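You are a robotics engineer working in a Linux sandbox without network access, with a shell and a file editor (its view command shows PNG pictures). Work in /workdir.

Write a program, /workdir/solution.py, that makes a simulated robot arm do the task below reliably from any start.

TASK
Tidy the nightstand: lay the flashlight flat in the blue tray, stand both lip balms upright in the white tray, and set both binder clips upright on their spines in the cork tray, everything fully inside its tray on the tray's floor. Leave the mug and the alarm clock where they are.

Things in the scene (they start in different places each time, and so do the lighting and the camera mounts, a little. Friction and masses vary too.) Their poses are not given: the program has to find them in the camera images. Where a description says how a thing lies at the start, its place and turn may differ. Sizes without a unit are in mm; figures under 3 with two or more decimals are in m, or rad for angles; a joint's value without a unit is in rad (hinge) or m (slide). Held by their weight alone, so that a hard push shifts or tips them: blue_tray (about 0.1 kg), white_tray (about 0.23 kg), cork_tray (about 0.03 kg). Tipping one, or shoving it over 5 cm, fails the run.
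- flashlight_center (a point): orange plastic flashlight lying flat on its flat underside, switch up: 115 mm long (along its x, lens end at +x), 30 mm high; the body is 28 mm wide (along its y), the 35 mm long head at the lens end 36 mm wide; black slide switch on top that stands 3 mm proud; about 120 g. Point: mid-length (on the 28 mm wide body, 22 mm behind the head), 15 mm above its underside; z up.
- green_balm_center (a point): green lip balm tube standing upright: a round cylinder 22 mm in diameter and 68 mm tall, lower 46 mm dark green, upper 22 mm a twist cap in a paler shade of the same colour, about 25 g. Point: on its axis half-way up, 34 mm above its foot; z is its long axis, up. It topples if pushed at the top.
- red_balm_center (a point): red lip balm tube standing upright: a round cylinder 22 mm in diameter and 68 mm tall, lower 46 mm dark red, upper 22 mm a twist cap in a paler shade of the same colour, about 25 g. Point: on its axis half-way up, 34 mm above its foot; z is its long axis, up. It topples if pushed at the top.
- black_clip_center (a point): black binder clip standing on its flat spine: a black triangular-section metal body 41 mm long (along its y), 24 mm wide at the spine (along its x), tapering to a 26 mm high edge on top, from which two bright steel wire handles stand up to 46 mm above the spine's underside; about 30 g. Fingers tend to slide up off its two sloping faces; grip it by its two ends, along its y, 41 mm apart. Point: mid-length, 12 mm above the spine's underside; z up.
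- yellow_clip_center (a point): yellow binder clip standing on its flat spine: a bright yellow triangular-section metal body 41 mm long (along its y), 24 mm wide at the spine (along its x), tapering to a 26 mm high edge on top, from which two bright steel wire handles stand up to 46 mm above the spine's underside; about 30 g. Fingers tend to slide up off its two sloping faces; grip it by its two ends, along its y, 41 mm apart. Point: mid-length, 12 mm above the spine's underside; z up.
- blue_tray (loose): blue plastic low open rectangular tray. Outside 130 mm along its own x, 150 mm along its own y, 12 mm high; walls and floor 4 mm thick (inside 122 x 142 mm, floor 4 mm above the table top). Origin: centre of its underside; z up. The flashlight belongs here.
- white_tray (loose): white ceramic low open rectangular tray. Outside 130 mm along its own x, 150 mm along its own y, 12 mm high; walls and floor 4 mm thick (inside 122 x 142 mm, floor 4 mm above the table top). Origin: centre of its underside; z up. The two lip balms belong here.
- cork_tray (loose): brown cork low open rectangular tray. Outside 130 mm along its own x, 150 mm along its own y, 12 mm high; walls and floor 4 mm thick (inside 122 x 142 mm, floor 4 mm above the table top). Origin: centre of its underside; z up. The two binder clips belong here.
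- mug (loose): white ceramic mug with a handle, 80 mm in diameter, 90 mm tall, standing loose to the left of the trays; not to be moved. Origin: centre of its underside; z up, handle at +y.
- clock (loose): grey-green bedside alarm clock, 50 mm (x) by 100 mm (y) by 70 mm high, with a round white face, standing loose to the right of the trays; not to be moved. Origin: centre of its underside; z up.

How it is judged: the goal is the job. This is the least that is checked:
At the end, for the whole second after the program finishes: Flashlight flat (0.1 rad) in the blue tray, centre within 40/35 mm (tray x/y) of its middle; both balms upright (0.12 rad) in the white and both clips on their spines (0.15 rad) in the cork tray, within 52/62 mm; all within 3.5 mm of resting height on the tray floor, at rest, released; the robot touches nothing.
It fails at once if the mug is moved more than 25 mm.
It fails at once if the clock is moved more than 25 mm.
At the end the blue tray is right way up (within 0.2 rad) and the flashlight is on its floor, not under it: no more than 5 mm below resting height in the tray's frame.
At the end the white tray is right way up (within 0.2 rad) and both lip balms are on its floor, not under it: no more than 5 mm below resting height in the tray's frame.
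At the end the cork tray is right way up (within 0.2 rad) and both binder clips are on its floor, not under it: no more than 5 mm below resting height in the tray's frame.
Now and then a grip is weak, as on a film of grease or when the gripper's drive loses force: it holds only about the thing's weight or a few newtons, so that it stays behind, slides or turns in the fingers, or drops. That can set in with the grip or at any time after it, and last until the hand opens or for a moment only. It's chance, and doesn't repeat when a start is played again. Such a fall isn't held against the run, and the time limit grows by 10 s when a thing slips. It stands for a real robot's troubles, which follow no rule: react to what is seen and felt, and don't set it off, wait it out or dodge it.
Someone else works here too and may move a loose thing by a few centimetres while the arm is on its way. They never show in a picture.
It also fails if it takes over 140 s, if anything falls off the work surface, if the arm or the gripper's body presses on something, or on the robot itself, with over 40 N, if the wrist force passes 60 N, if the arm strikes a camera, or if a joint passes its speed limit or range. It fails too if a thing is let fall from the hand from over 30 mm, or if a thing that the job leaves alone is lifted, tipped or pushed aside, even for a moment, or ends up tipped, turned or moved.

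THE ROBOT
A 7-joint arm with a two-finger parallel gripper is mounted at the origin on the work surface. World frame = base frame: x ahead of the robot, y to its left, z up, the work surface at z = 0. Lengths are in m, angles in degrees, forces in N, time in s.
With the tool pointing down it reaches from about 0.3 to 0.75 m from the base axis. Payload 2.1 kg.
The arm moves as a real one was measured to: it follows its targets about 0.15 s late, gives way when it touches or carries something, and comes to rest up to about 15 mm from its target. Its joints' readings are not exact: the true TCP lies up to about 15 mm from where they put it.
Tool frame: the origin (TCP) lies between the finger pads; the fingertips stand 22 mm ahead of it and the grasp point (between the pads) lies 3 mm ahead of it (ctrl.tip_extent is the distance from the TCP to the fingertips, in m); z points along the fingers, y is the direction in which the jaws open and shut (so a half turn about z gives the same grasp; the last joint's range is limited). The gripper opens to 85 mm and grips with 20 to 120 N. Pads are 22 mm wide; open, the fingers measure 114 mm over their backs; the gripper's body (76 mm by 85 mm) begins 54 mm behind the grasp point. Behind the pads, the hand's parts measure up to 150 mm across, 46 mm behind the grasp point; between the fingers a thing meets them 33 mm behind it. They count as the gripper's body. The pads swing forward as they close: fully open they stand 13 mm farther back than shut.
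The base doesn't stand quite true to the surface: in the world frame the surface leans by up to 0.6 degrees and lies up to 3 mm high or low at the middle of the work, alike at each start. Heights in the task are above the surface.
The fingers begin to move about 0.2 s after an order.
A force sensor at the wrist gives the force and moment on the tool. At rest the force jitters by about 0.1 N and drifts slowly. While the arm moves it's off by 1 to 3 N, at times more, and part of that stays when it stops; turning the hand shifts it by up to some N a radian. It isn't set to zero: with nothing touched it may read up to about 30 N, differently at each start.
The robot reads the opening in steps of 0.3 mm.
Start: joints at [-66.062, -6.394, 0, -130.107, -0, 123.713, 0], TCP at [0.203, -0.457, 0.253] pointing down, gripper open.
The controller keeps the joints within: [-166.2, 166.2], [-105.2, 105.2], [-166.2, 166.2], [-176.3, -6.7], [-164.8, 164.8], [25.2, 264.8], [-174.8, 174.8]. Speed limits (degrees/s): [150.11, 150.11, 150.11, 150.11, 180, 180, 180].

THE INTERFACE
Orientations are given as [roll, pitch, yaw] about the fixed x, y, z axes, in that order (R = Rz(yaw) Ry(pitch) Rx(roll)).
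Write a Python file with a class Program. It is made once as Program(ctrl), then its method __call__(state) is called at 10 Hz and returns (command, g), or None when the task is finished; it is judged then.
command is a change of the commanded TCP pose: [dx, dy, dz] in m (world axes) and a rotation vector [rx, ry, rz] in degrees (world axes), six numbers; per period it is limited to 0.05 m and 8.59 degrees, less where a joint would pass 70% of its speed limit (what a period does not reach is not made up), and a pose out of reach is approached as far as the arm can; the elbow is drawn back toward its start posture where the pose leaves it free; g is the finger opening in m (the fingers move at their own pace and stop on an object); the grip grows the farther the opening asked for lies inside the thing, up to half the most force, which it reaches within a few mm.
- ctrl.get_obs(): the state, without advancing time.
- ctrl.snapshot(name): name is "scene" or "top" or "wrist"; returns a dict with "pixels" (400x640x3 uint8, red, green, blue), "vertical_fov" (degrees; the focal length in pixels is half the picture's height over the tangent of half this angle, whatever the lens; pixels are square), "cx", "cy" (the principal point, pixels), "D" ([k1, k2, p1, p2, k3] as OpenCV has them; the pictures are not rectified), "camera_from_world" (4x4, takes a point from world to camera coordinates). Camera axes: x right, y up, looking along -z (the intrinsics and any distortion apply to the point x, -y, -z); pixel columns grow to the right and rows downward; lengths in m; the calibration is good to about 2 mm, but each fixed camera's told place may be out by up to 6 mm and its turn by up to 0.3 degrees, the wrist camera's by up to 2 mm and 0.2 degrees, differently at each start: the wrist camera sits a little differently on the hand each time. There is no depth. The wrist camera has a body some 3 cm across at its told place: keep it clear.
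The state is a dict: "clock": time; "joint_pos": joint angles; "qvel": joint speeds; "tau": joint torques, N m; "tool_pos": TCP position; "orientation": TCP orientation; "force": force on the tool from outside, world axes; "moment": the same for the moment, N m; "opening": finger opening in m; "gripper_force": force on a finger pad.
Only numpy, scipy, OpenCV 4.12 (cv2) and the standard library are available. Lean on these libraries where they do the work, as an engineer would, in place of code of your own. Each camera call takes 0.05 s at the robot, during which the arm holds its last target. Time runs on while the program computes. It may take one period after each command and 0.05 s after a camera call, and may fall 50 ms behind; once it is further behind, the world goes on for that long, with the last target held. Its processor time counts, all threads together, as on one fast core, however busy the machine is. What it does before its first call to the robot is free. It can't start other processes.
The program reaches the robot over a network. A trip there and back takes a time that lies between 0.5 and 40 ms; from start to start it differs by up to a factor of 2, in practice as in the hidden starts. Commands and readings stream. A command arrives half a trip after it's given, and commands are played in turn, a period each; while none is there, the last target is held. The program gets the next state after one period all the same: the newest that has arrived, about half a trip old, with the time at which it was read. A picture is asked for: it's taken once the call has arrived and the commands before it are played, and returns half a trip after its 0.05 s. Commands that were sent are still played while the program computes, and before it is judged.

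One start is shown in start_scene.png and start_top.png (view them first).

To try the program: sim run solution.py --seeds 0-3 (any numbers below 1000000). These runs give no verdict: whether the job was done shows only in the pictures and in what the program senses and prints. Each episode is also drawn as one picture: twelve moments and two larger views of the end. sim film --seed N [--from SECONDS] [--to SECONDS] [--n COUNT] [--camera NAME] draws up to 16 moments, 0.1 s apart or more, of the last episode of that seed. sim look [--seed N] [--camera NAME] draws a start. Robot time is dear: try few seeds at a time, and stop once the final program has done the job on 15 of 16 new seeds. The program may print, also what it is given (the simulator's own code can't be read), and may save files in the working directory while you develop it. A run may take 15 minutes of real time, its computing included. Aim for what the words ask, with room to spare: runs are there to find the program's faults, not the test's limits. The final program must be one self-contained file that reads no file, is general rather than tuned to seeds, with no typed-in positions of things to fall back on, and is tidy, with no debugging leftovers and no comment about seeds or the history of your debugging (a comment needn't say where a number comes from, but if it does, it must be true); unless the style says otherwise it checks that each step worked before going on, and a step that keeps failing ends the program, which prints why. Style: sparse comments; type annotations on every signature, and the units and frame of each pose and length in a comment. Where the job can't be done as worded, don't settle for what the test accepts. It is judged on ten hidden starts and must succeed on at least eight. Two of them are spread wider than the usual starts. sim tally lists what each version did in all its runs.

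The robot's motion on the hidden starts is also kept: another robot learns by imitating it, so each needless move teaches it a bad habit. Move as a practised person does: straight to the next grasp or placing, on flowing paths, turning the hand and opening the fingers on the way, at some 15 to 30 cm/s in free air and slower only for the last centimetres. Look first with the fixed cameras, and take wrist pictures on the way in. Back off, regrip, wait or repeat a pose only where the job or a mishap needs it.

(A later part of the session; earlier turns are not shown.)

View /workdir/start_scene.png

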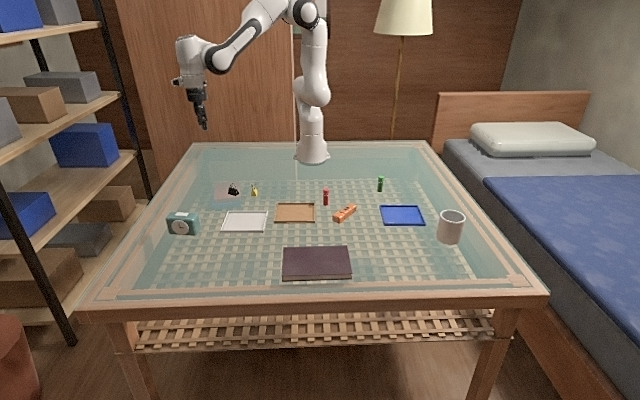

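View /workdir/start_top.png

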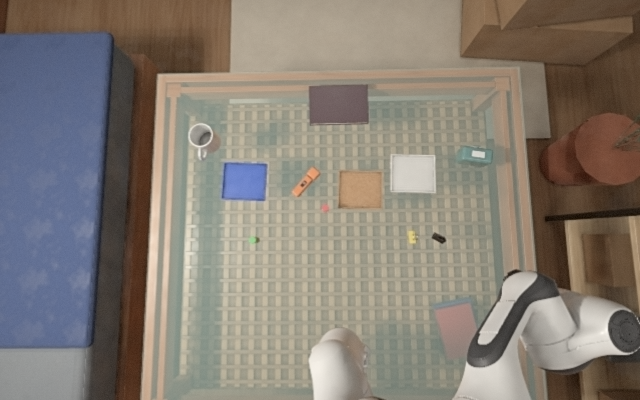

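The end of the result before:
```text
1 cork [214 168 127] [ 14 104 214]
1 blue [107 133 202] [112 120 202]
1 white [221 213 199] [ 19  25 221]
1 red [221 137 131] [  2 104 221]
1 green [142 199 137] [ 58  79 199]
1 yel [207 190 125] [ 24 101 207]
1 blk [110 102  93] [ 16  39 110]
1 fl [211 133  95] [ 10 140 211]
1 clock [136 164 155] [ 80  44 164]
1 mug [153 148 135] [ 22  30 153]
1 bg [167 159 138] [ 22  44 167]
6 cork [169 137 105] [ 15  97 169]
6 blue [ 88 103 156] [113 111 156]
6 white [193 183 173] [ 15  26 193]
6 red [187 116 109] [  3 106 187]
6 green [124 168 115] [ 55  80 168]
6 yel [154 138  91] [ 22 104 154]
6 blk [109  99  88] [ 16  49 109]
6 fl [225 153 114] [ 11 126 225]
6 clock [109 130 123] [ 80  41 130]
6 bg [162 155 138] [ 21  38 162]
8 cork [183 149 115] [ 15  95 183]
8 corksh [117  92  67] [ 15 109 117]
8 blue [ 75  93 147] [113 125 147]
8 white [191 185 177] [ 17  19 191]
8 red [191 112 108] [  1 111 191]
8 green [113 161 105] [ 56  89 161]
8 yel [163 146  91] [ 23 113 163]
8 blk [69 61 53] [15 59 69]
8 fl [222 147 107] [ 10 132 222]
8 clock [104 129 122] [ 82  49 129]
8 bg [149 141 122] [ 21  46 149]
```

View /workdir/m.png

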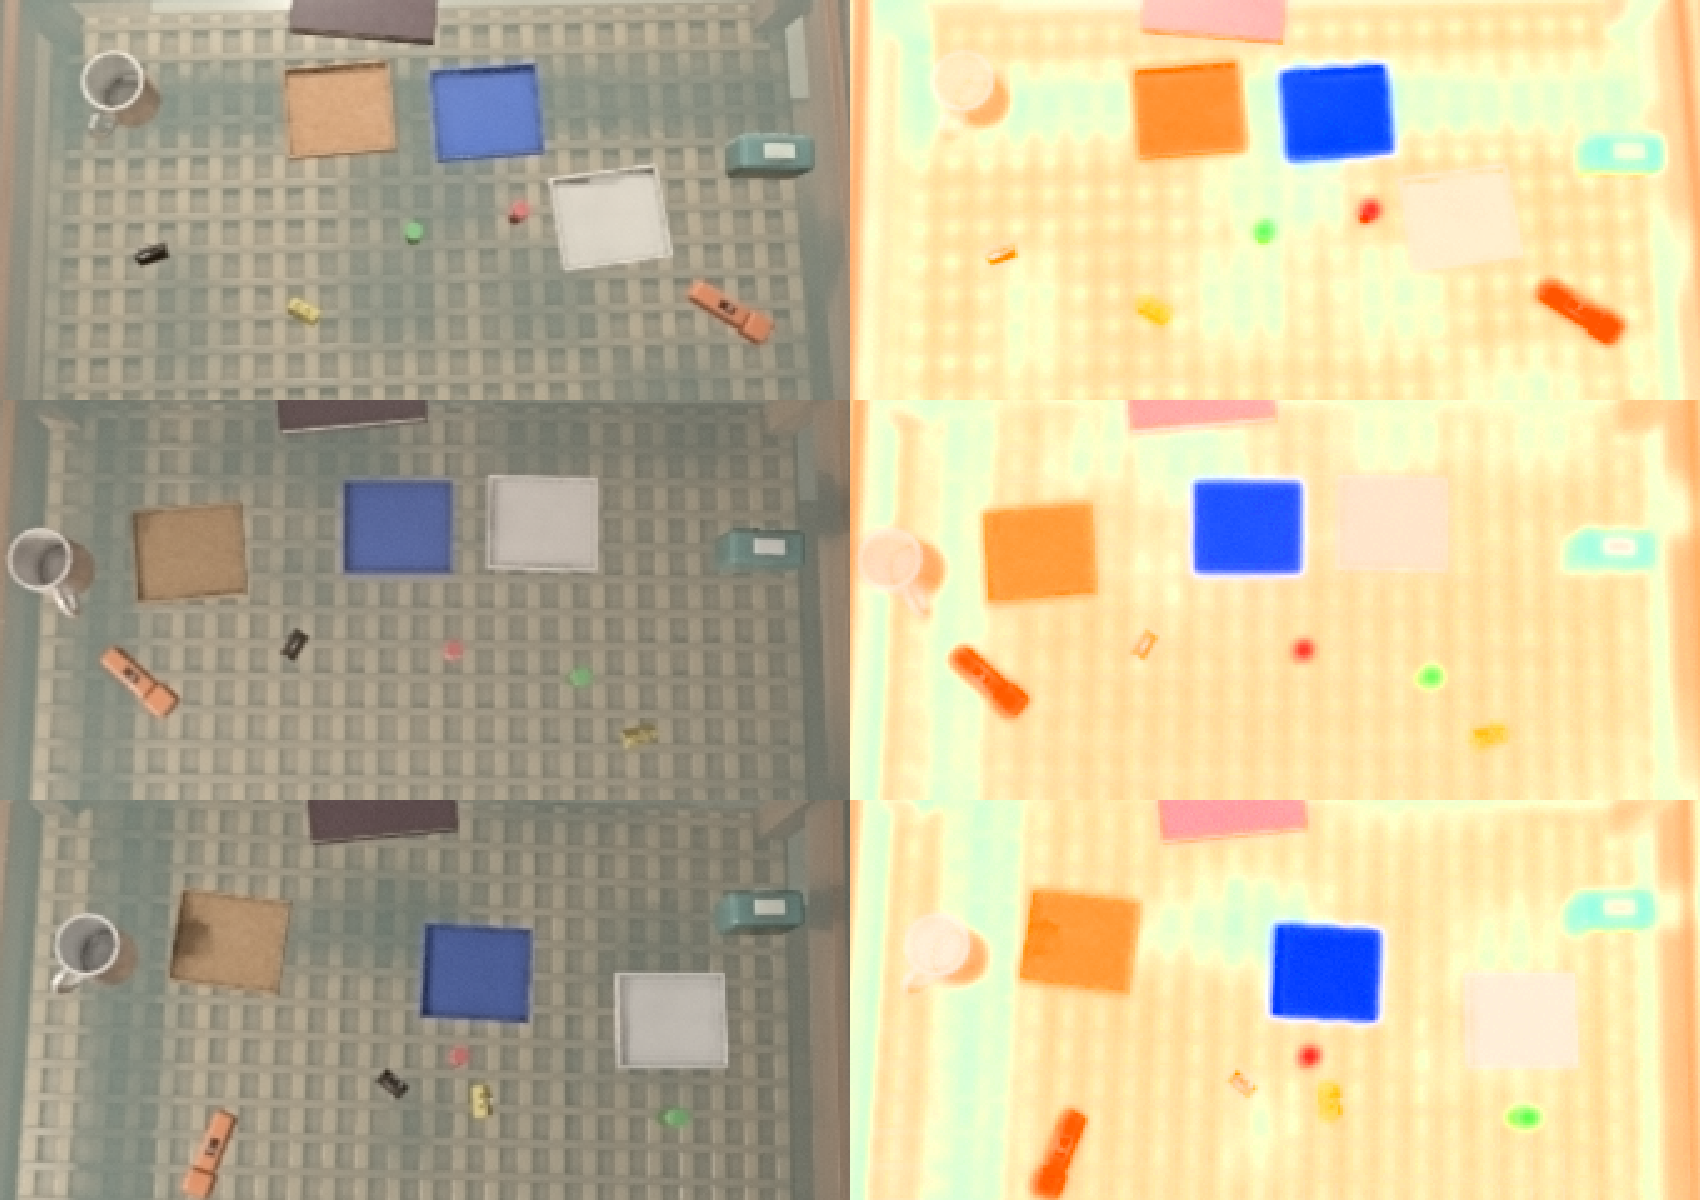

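```bash
cd /workdir; cat > probe1.py <<'E'
import pickle, numpy as np, cv2
from scipy.spatial.transform import Rotation as R
def back(s,uv,z):
    f=200/np.tan(np.radians(s['vertical_fov']/2)); T=np.linalg.inv(s['camera_from_world'])
    d=T[:3,:3]@[(uv[0]-s['cx'])/f,-(uv[1]-s['cy'])/f,-1]
    return T[:3,3]+d*(z-T[2,3])/d[2]
P=dict(fl=(712,175,.02,60),white=(663,137,.01,0),red=(627,134,.068,90),green=(585,142,.068,0),blue=(615,95,.01,0),cork=(556,95,.01,0),yel=(541,174,.015,-30),blk=(480,152,.015,20))
class Program:
    def __init__(s, ctrl):
        s.c=ctrl; s.log=[]; s.pics=[]; s.g=s.run()
    def __call__(s, st):
        s.st=st
        return next(s.g,None)
    def snap(s,tag,n='wrist'):
        a=s.c.get_obs(); p=s.c.snapshot(n); s.pics.append((tag,p,a,s.c.get_obs())); return p
    def go(s,p,yaw,n,hold=0,tag=None,g=.085):
        p0,y0=s.p.copy(),s.y
        for i in range(1,n+hold+1):
            t=min(1,i/n); t=t*t*(3-2*t)
            q=p0+(p-p0)*t; y=y0+(yaw-y0)*t
            if tag and i%4==0: s.snap(tag+'_mv')
            c=np.r_[q-s.p,0,0,y-s.y]; s.p,s.y=q,y
            s.log.append((s.st,q,y,g)); yield c,g
    def run(s):
        top=s.snap('top','top'); s.p=np.array([.203,-.457,.253]); s.y=-66.062
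        for k,(u,v,z,yaw) in P.items():
            p=back(top,(u%400+140,v+50),z); print(k,p)
            if k=='fl': yaw=-120
            if k=='red': yaw=-90
            yield from s.go(np.r_[p[:2],.17],yaw,20,8); s.snap(k)
            yield from s.go(np.r_[p[:2],.095 if z>.05 else .075],yaw,10,8,k); s.snap(k)
            if k=='cork':
                for g in (.055,.04,.02,0,.085):
                    yield from s.go(s.p,yaw,12,g=g); s.snap('g%g'%g)
                s.snap('top','top');s.snap('scene','scene')
            yield from s.go(np.r_[p[:2],.17],yaw,8)
        pickle.dump((s.log,s.pics),open('/workdir/data/probe1.pkl','wb'))
E
time sim run probe1.py --seeds 1; python3 - <<'E'
import pickle,numpy as np,cv2
np.set_printoptions(precision=1,suppress=True,linewidth=200)
log,pics=pickle.load(open('data/probe1.pkl','rb'))
for st,q,y,g in log[:110]: print('%.3f'%st['clock'],q*1e3,(st['tool_pos']-q)*1e3,round(y,1),st['orientation'],st['force'])
print([(round(st['clock'],2),g,round(st['opening']*1e3,1),round(st['gripper_force'])) for st,q,y,g in log[314:380]])
for t,p,a,b in pics[:8]: print(t,a['clock'],b['clock'],a['tool_pos']*1e3,b['tool_pos']*1e3,np.linalg.inv(p['camera_from_world'])[:3,3]*1e3)
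ims=[p['pixels'][...,::-1] for t,p,a,b in pics if '_mv' not in t][1:]
ims+=[ims[0]*0]*(24-len(ims))
cv2.imwrite('m.png',np.vstack([np.hstack(ims[i:i+3]) for i in range(0,12,3)]))
cv2.imwrite('m2.png',np.vstack([np.hstack(ims[i:i+3]) for i in range(12,24,3)]))
E
python3 -c "import matplotlib"
```

View /workdir/m.png

View /workdir/m2.png

```text
seed 1: ran (55.08 s)
  peaks (forces smoothed over 0.04 s; joint_speed as a share of its limit): {'wrist_N': 1.29, 'joint_speed': 0.42}
  printed:
    fl [ 0.39047533 -0.3944189   0.02      ]
    white [ 0.52361217 -0.23908136  0.01      ]
    red [ 0.52744254 -0.10803798  0.068     ]
    green [0.50378008 0.02942842 0.068     ]
    blue [ 0.67431033 -0.07951044  0.01      ]
    cork [0.67811087 0.12551216 0.01      ]
    yel [0.4053694  0.17838396 0.015     ]
    blk [0.48358551 0.3840639  0.015     ]
seed 1 drawn, picture: /workdir/pics/film_19_1.png
1 run
0.000 [ 204.4 -456.5  252.4] [-1.5 -0.3 -1.5] -66.5 [-180.     0.3  -66.1] [ 0.7 -4.7 -2.1]
0.167 [ 208.2 -455.2  250.7] [-5.4 -1.6  0.2] -67.6 [180.    0.3 -66.1] [ 0.7 -4.5 -2.1]
0.267 [ 214.4 -453.2  248. ] [-11.6  -3.7   3. ] -69.3 [180.    0.3 -66.1] [ 0.6 -4.6 -2.1]
0.367 [ 222.5 -450.5  244.4] [-19.4  -6.3   6.4] -71.7 [180.    0.3 -66.1] [ 0.3 -4.9 -2. ]
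0.467 [ 232.3 -447.2  240. ] [-26.8  -8.3   9.7] -74.5 [180.    0.4 -66.7] [ 0.  -4.6 -1.6]
0.567 [ 243.5 -443.5  235.1] [-32.   -8.8  12.2] -77.7 [179.9   0.7 -68.1] [ 0.7 -4.1 -1. ]
0.667 [ 255.8 -439.4  229.6] [-35.2  -8.9  14. ] -81.3 [179.7   0.9 -70.1] [-0.2 -4.6 -2.8]
0.767 [ 269.  -435.   223.8] [-37.5  -9.5  15.3] -85.0 [179.6   0.9 -72.7] [ 0.6 -4.2 -2.4]
0.867 [ 282.7 -430.4  217.7] [-39.6 -10.1  16. ] -89.0 [179.5   0.9 -75.8] [ 0.1 -4.7 -2.6]
0.967 [ 296.7 -425.7  211.5] [-41.2 -10.4  16.3] -93.0 [179.5   0.8 -79.2] [ 0.9 -4.7 -2.3]
1.067 [ 310.8 -421.   205.3] [-42.1 -10.1  16.3] -97.1 [179.4   0.8 -82.9] [-0.8 -5.1 -1.9]
1.167 [ 324.5 -416.4  199.2] [-42.3  -9.1  15.9] -101.0 [179.5   0.7 -86.7] [-1.  -5.5 -3.3]
1.267 [ 337.7 -412.1  193.4] [-41.9  -7.6  15.1] -104.8 [179.5   0.6 -90.7] [ 0.3 -4.3 -1.9]
1.367 [ 350.  -407.9  187.9] [-40.5  -6.2  14.5] -108.3 [179.6   0.5 -94.8] [ 0.7 -4.3 -1.2]
1.467 [ 361.2 -404.2  183. ] [-38.1  -5.   13.8] -111.6 [179.7   0.6 -98.8] [ 0.4 -4.  -3. ]
1.567 [ 371.  -400.9  178.6] [-34.8  -3.8  12.6] -114.4 [ 179.8    0.7 -102.6] [-0.4 -4.4 -2.5]
1.667 [ 379.1 -398.2  175. ] [-30.6  -2.4  10.7] -116.7 [ 179.8    0.8 -106.2] [-1.3 -3.8 -2.3]
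1.767 [ 385.2 -396.2  172.3] [-25.9  -0.9   8.4] -118.5 [ 179.8    0.9 -109.5] [-1.  -4.4 -2. ]
1.867 [ 389.1 -394.9  170.6] [-20.4   0.7   5.7] -119.6 [ 179.7    0.9 -112.4] [-0.5 -4.6 -0.3]
1.967 [ 390.5 -394.4  170. ] [-14.    2.6   2.8] -120.0 [ 179.6    0.9 -114.8] [-0.4 -3.9 -1.9]
2.067 [ 390.5 -394.4  170. ] [-8.1  4.3  0.1] -120.0 [ 179.5    0.9 -116.7] [-0.4 -4.6 -2.4]
2.167 [ 390.5 -394.4  170. ] [-4.4  5.3 -1.6] -120.0 [ 179.5    1.  -117.9] [ 0.  -4.4 -2.8]
2.267 [ 390.5 -394.4  170. ] [-3.   5.3 -2.2] -120.0 [ 179.4    1.  -118.6] [ 0.1 -4.7 -2.1]
2.367 [ 390.5 -394.4  170. ] [-3.3  4.4 -2.1] -120.0 [ 179.4    0.9 -118.8] [-0.3 -4.7 -2.1]
2.467 [ 390.5 -394.4  170. ] [-3.8  3.7 -2. ] -120.0 [ 179.4    0.9 -118.9] [-0.6 -4.9 -2.2]
2.567 [ 390.5 -394.4  170. ] [-3.9  3.6 -2.1] -120.0 [ 179.4    0.9 -118.9] [-0.7 -4.6 -2.4]
2.667 [ 390.5 -394.4  170. ] [-3.8  3.8 -2.1] -120.0 [ 179.4    0.8 -118.9] [-0.6 -4.6 -2.1]
2.767 [ 390.5 -394.4  170. ] [-3.7  3.8 -2.1] -120.0 [ 179.4    0.8 -118.9] [-0.6 -4.6 -2.2]
2.867 [ 390.5 -394.4  167.3] [-3.8  3.7  0.5] -120.0 [ 179.4    0.8 -118.9] [-0.6 -4.5 -2.3]
3.050 [ 390.5 -394.4  160.1] [-4.   3.5  7.7] -120.0 [ 179.4    0.7 -118.9] [-0.6 -4.7 -2.2]
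3.150 [ 390.5 -394.4  149.5] [-4.   3.6 18.2] -120.0 [ 179.4    0.7 -118.9] [-0.5 -4.6 -1.9]
3.250 [ 390.5 -394.4  136.6] [-4.   3.6 29.4] -120.0 [ 179.3    0.7 -118.9] [-0.2 -4.3 -2. ]
3.433 [ 390.5 -394.4  122.5] [-3.1  2.9 29.7] -120.0 [ 179.1    0.9 -118.9] [-0.1 -5.  -2.1]
3.533 [ 390.5 -394.4  108.4] [-2.5  2.5 35.5] -120.0 [ 179.    1. -119.] [-1.6 -4.9 -1.9]
3.633 [ 390.5 -394.4   95.5] [-2.4  2.5 38.3] -120.0 [ 179.     1.1 -119. ] [ 0.  -5.  -2.4]
3.733 [ 390.5 -394.4   84.9] [-2.8  3.2 35.3] -120.0 [ 179.     1.2 -119. ] [-0.1 -4.5 -2.2]
3.917 [ 390.5 -394.4   77.7] [-2.9  3.7 16.7] -120.0 [ 179.     1.3 -119.1] [-1.3 -4.5 -4.1]
4.017 [ 390.5 -394.4   75. ] [-2.4  3.3 12.1] -120.0 [ 179.     1.3 -119.1] [-0.7 -4.6 -2.6]
4.117 [ 390.5 -394.4   75. ] [-2.1  3.   6.9] -120.0 [ 179.1    1.2 -119.1] [-0.1 -5.  -1.6]
4.217 [ 390.5 -394.4   75. ] [-2.   2.9  1.6] -120.0 [ 179.1    1.2 -119.1] [-0.4 -5.2 -2.3]
4.400 [ 390.5 -394.4   75. ] [-1.9  2.7 -3.1] -120.0 [ 179.1    1.2 -119.1] [-0.7 -4.8 -2.4]
4.500 [ 390.5 -394.4   75. ] [-1.7  2.5 -3. ] -120.0 [ 179.2    1.1 -119.1] [-0.5 -4.8 -1.8]
4.600 [ 390.5 -394.4   75. ] [-1.7  2.4 -3. ] -120.0 [ 179.2    1.1 -119.1] [-0.4 -4.9 -2.2]
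4.700 [ 390.5 -394.4   75. ] [-1.7  2.3 -3. ] -120.0 [ 179.2    1.1 -119.1] [-0.7 -5.  -2.2]
4.875 [ 390.5 -394.4   75. ] [-1.8  2.2 -3.1] -120.0 [ 179.2    1.  -119.1] [-0.5 -4.8 -2. ]
4.975 [ 390.5 -394.4   75. ] [-1.8  2.2 -3.1] -120.0 [ 179.2    1.  -119.1] [-0.6 -5.  -2. ]
5.075 [ 390.5 -394.4   79.1] [-1.9  2.2 -7.2] -120.0 [ 179.2    1.  -119.1] [-0.6 -4.8 -2.1]
5.258 [ 390.5 -394.4   89.8] [ -2.    2.1 -18. ] -120.0 [ 179.2    0.9 -119. ] [-0.5 -4.6 -1.9]
5.358 [ 390.5 -394.4  105.1] [ -1.9   2.  -33.1] -120.0 [ 179.2    0.9 -119. ] [-0.5 -4.7 -2.1]
5.458 [ 390.5 -394.4  122.5] [ -0.8   0.9 -48.6] -120.0 [ 179.4    0.8 -119. ] [-0.6 -4.7 -3.2]
5.558 [ 390.5 -394.4  139.9] [  2.4  -2.6 -57.7] -120.0 [-179.8    0.5 -119. ] [ 0.7 -4.9 -2.8]
5.658 [ 390.5 -394.4  155.2] [  5.3  -5.7 -58.1] -120.0 [-179.     0.2 -119. ] [ 0.1 -5.  -3.2]
5.758 [ 390.5 -394.4  165.9] [  6.   -6.9 -49.5] -120.0 [-178.8   -0.  -118.9] [-0.9 -4.3 -2.9]
5.858 [ 390.5 -394.4  170. ] [  5.4  -6.9 -33.3] -120.0 [-178.7   -0.2 -118.9] [-0.2 -5.1 -1.6]
5.958 [ 391.4 -393.3  170. ] [  3.2  -7.2 -16.4] -119.1 [-178.7   -0.3 -118.9] [-1.2 -5.  -2.1]
6.058 [ 394.2 -390.1  170. ] [-1.  -9.3 -5.6] -116.6 [-178.8   -0.4 -118.9] [-0.2 -5.1 -0.6]
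6.158 [ 398.6 -385.   170. ] [ -6.  -13.3  -2. ] -112.7 [-178.9   -0.4 -118.8] [-0.5 -4.8 -1.6]
6.258 [ 404.3 -378.3  170. ] [-10.6 -18.2  -2.4] -107.5 [-179.    -0.4 -118.6] [-0.8 -4.7 -1.9]
6.358 [ 411.3 -370.1  170. ] [-14.4 -22.7  -2.5] -101.2 [-179.1   -0.4 -116.9] [-0.9 -4.7 -2.5]
6.458 [ 419.2 -360.9  170. ] [-17.3 -26.7  -2.5] -94.1 [-179.1   -0.4 -113.5] [-0.6 -5.4 -2.7]
6.558 [ 428.  -350.7  170. ] [-19.2 -29.6  -2.5] -86.2 [-179.1   -0.4 -108.8] [-0.8 -4.5 -1.8]
6.658 [ 437.3 -339.7  170. ] [-20.6 -31.7  -2.4] -77.8 [-179.1   -0.3 -102.8] [-0.8 -6.1 -2.4]
6.758 [ 447.1 -328.4  170. ] [-21.5 -32.9  -2.3] -69.0 [-179.    -0.3  -96. ] [ 0.2 -5.4 -1.5]
6.858 [ 457.  -316.8  170. ] [-22.2 -33.4  -2.2] -60.0 [-179.    -0.3  -88.4] [ 0.4 -4.  -2.5]
6.958 [ 467.  -305.1  170. ] [-22.7 -33.1  -2. ] -51.0 [-178.9   -0.3  -80.3] [-1.5 -4.1 -1.9]
7.058 [ 476.7 -293.8  170. ] [-23.1 -31.9  -1.8] -42.2 [-178.8   -0.4  -71.9] [ 0.6 -5.2 -2.7]
7.158 [ 486.1 -282.8  170. ] [-23.6 -30.1  -1.9] -33.8 [-178.9   -0.5  -63.3] [-0.1 -2.8 -2. ]
7.258 [ 494.9 -272.6  170. ] [-24.  -27.5  -2.1] -25.9 [-179.    -0.7  -54.8] [ 0.7 -5.4 -2.5]
7.358 [ 502.8 -263.4  170. ] [-23.2 -24.9  -2. ] -18.8 [-179.    -0.8  -46.2] [-1.  -4.4 -1.4]
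7.458 [ 509.8 -255.2  170. ] [-21.1 -22.2  -1.7] -12.5 [-179.1   -1.1  -37.9] [ 1.7 -4.4 -0.7]
7.558 [ 515.5 -248.5  170. ] [-18.1 -19.1  -1.6] -7.3 [-179.2   -1.3  -30. ] [ 0.6 -4.4 -2.4]
7.658 [ 519.9 -243.4  170. ] [-14.5 -15.4  -1.8] -3.4 [-179.4   -1.5  -22.8] [ 0.3 -4.8 -1.5]
7.758 [ 522.6 -240.2  170. ] [-10.4 -11.   -2.2] -0.9 [-179.5   -1.6  -16.5] [ 1.4 -5.  -0.6]
7.858 [ 523.6 -239.1  170. ] [-6.  -6.  -2.4] 0.0 [-179.6   -1.6  -11.2] [ 0.7 -3.1 -2.4]
7.958 [ 523.6 -239.1  170. ] [-1.9 -1.7 -2.5] 0.0 [-179.7   -1.6   -7.1] [ 1.9 -2.6 -1.6]
8.058 [ 523.6 -239.1  170. ] [ 0.6  1.  -2.6] 0.0 [-179.8   -1.5   -4.4] [ 0.8 -2.1 -2. ]
8.158 [ 523.6 -239.1  170. ] [ 1.6  2.2 -2.7] 0.0 [-179.8   -1.5   -3.1] [ 1.8 -3.1 -2.1]
8.258 [ 523.6 -239.1  170. ] [ 1.6  1.9 -2.8] 0.0 [-179.8   -1.5   -2.5] [ 1.  -3.3 -2.1]
8.358 [ 523.6 -239.1  170. ] [ 1.3  1.2 -2.8] 0.0 [-179.9   -1.5   -2.3] [ 1.  -3.5 -2.1]
8.458 [ 523.6 -239.1  170. ] [ 1.2  0.8 -3. ] 0.0 [-180.    -1.4   -2.2] [ 1.1 -3.3 -2. ]
8.558 [ 523.6 -239.1  170. ] [ 1.2  0.7 -3. ] 0.0 [179.9  -1.4  -2.2] [ 1.  -3.2 -2.1]
8.658 [ 523.6 -239.1  170. ] [ 1.3  0.6 -3.1] 0.0 [179.9  -1.3  -2.1] [ 1.  -3.2 -2.1]
8.758 [ 523.6 -239.1  167.3] [ 1.2  0.3 -0.5] 0.0 [179.8  -1.3  -2.1] [ 1.3 -3.1 -2. ]
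8.942 [ 523.6 -239.1  160.1] [ 1.1 -0.2  6.6] 0.0 [179.6  -1.3  -2. ] [ 0.9 -3.2 -1.9]
9.042 [ 523.6 -239.1  149.5] [ 1.  -0.2 17. ] 0.0 [179.6  -1.2  -2. ] [ 1.2 -3.2 -2. ]
9.142 [ 523.6 -239.1  136.6] [ 0.5 -0.1 28. ] 0.0 [179.7  -1.   -2. ] [ 1.2 -3.  -1. ]
9.325 [ 523.6 -239.1  122.5] [-3.3  1.7 28.5] 0.0 [-179.8    0.2   -2. ] [ 1.  -3.3 -2.4]
9.425 [ 523.6 -239.1  108.4] [-4.6  2.5 35.1] 0.0 [-179.5    0.7   -2. ] [ 1.1 -2.9 -1.8]
9.525 [ 523.6 -239.1   95.5] [-4.1  2.4 39.1] 0.0 [-179.3    0.8   -2.1] [ 0.8 -3.2 -1.5]
9.625 [ 523.6 -239.1   84.9] [-3.7  2.6 36.4] 0.0 [-179.1    0.8   -2.1] [ 1.2 -4.  -0.9]
9.808 [ 523.6 -239.1   77.7] [-3.3  3.3 16.5] 0.0 [-178.8    0.9   -2.1] [ 1.9 -3.8 -2.4]
9.908 [ 523.6 -239.1   75. ] [-2.8  3.2 11.7] 0.0 [-178.8    0.8   -2.2] [ 1.1 -3.2 -2.4]
10.008 [ 523.6 -239.1   75. ] [-2.4  2.9  6.8] 0.0 [-178.8    0.7   -2.1] [ 1.5 -3.2 -1.7]
10.108 [ 523.6 -239.1   75. ] [-2.3  2.8  1.7] 0.0 [-178.8    0.7   -2.1] [ 1.3 -3.2 -1.7]
10.292 [ 523.6 -239.1   75. ] [-2.1  2.7 -2.9] 0.0 [-178.9    0.7   -2.1] [ 1.6 -3.4 -2.3]
10.392 [ 523.6 -239.1   75. ] [-1.9  2.6 -2.9] 0.0 [-179.     0.7   -2.1] [ 1.3 -3.3 -1.9]
10.492 [ 523.6 -239.1   75. ] [-1.9  2.3 -2.9] 0.0 [-179.     0.7   -2.1] [ 1.4 -3.2 -2. ]
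10.592 [ 523.6 -239.1   75. ] [-2.   2.1 -3. ] 0.0 [-179.1    0.7   -2.1] [ 1.4 -3.1 -2.1]
10.775 [ 523.6 -239.1   75. ] [-2.   1.9 -3.1] 0.0 [-179.2    0.7   -2.1] [ 1.4 -3.2 -2.1]
10.875 [ 523.6 -239.1   75. ] [-2.1  1.8 -3.1] 0.0 [-179.3    0.8   -2.1] [ 1.4 -3.1 -2. ]
10.975 [ 523.6 -239.1   79.1] [-2.1  1.6 -7.2] 0.0 [-179.3    0.8   -2. ] [ 1.5 -3.2 -1.8]
11.150 [ 523.6 -239.1   89.8] [ -2.3   1.3 -18.1] 0.0 [-179.4    0.8   -2. ] [ 1.4 -3.1 -2.3]
11.250 [ 523.6 -239.1  105.1] [ -2.1   1.3 -33.2] 0.0 [-179.5    0.8   -2. ] [ 1.4 -3.1 -2.1]
11.350 [ 523.6 -239.1  122.5] [ -0.8   0.5 -48.6] 0.0 [-179.6    0.6   -1.9] [ 1.4 -2.4 -3.2]
11.450 [ 523.6 -239.1  139.9] [  3.3  -1.7 -57.6] 0.0 [180.   -0.2  -1.8] [ 1.4 -3.7 -3.6]
11.550 [ 523.6 -239.1  155.2] [  7.   -4.  -57.7] 0.0 [179.5  -0.9  -1.8] [ 1.1 -3.9 -2. ]
11.650 [ 523.6 -239.1  165.9] [  7.8  -5.1 -49. ] 0.0 [179.2  -1.1  -1.7] [ 1.  -4.2 -2.3]
11.750 [ 523.6 -239.1  170. ] [  7.3  -5.2 -33. ] 0.0 [179.   -1.1  -1.7] [ 1.4 -3.8 -1.4]
11.850 [ 523.6 -238.1  170. ] [  5.9  -5.7 -16.1] -0.7 [178.9  -1.1  -1.7] [ 0.6 -3.2 -0.3]
11.950 [ 523.7 -235.4  170. ] [ 4.3 -7.7 -5.4] -2.5 [178.9  -1.   -1.7] [ 1.5 -3.4 -0.7]
[(34.33, 0.085, 85.1, 0), (34.42, 0.085, 85.1, 0), (34.52, 0.055, 85.1, 0), (34.71, 0.055, 85.1, 0), (34.81, 0.055, 85.1, 0), (34.91, 0.055, 77.3, 0), (35.01, 0.055, 63.4, 0), (35.11, 0.055, 54.9, 0), (35.21, 0.055, 54.9, 0), (35.31, 0.055, 54.9, 0), (35.41, 0.055, 54.9, 0), (35.51, 0.055, 54.9, 0), (35.61, 0.055, 54.9, 0), (35.71, 0.055, 54.9, 0), (35.81, 0.04, 54.9, 0), (35.98, 0.04, 54.9, 0), (36.08, 0.04, 54.9, 0), (36.18, 0.04, 46.8, 0), (36.28, 0.04, 40.0, 0), (36.38, 0.04, 40.0, 0), (36.48, 0.04, 40.0, 0), (36.58, 0.04, 40.0, 0), (36.68, 0.04, 40.0, 0), (36.78, 0.04, 40.0, 0), (36.88, 0.04, 40.0, 0), (36.98, 0.04, 40.0, 0), (37.08, 0.02, 40.0, 0), (37.27, 0.02, 40.0, 0), (37.37, 0.02, 40.0, 0), (37.47, 0.02, 31.5, 0), (37.57, 0.02, 20.0, 0), (37.67, 0.02, 20.0, 0), (37.77, 0.02, 20.0, 0), (37.87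, 0.02, 20.0, 0), (37.97, 0.02, 20.0, 0), (38.07, 0.02, 20.0, 0), (38.17, 0.02, 20.0, 0), (38.27, 0.02, 20.0, 0), (38.37, 0, 20.0, 0), (38.55, 0, 20.0, 0), (38.65, 0, 20.0, 0), (38.75, 0, 11.5, 0), (38.85, 0, 0.0, 0), (38.95, 0, 0.0, 0), (39.05, 0, 0.0, 0), (39.15, 0, 0.0, 0), (39.25, 0, 0.0, 0), (39.35, 0, 0.0, 0), (39.45, 0, 0.0, 0), (39.55, 0, 0.0, 0), (39.65, 0.085, 0.0, 0), (39.83, 0.085, 0.0, 0), (39.93, 0.085, 0.0, 0), (40.03, 0.085, 8.5, 0), (40.13, 0.085, 23.4, 0), (40.23, 0.085, 38.3, 0), (40.33, 0.085, 53.2, 0), (40.43, 0.085, 67.8, 0), (40.53, 0.085, 81.0, 0), (40.63, 0.085, 85.1, 0), (40.73, 0.085, 85.1, 0), (40.83, 0.085, 85.1, 0), (40.93, 0.085, 85.1, 0), (41.27, 0.085, 85.1, 0), (41.38, 0.085, 85.1, 0), (41.48, 0.085, 85.1, 0)]
top 0.0 0.0667 [ 202.8 -456.9  250.9] [ 202.8 -456.9  250.9] [ 352.2   51.1 1207.4]
fl 2.8667 2.95 [ 386.7 -390.7  167.8] [ 386.6 -390.8  167.8] [ 435.4 -342.8  288.8]
fl_mv 3.25 3.3333 [ 386.4 -390.8  165.9] [ 386.8 -391.1  161.4] [ 435.5 -343.1  285.4]
fl_mv 3.7333 3.8167 [ 387.7 -391.2  120.2] [ 387.4 -390.7  107.7] [ 436.7 -344.3  236.5]
fl_mv 4.2167 4.3 [ 388.5 -391.5   76.6] [ 388.5 -391.6   73.2] [ 437.4 -344.9  196.4]
fl_mv 4.7 4.775 [ 388.7 -392.1   72. ] [ 388.7 -392.1   71.9] [ 437.6 -345.1  193.1]
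fl 5.075 5.1583 [ 388.6 -392.3   71.9] [ 388.5 -392.3   71.9] [ 437.6 -345.1  193. ]
white 8.7583 8.8417 [ 524.8 -238.8  166.8] [ 524.8 -239.   166.8] [ 455.7 -217.6  285.4]

real	0m45.138s
user	0m0.035s
sys	0m0.009s
Traceback (most recent call last):
  File "<string>", line 1, in <module>
    import matplotlib
ModuleNotFoundError: No module named 'matplotlib'
```

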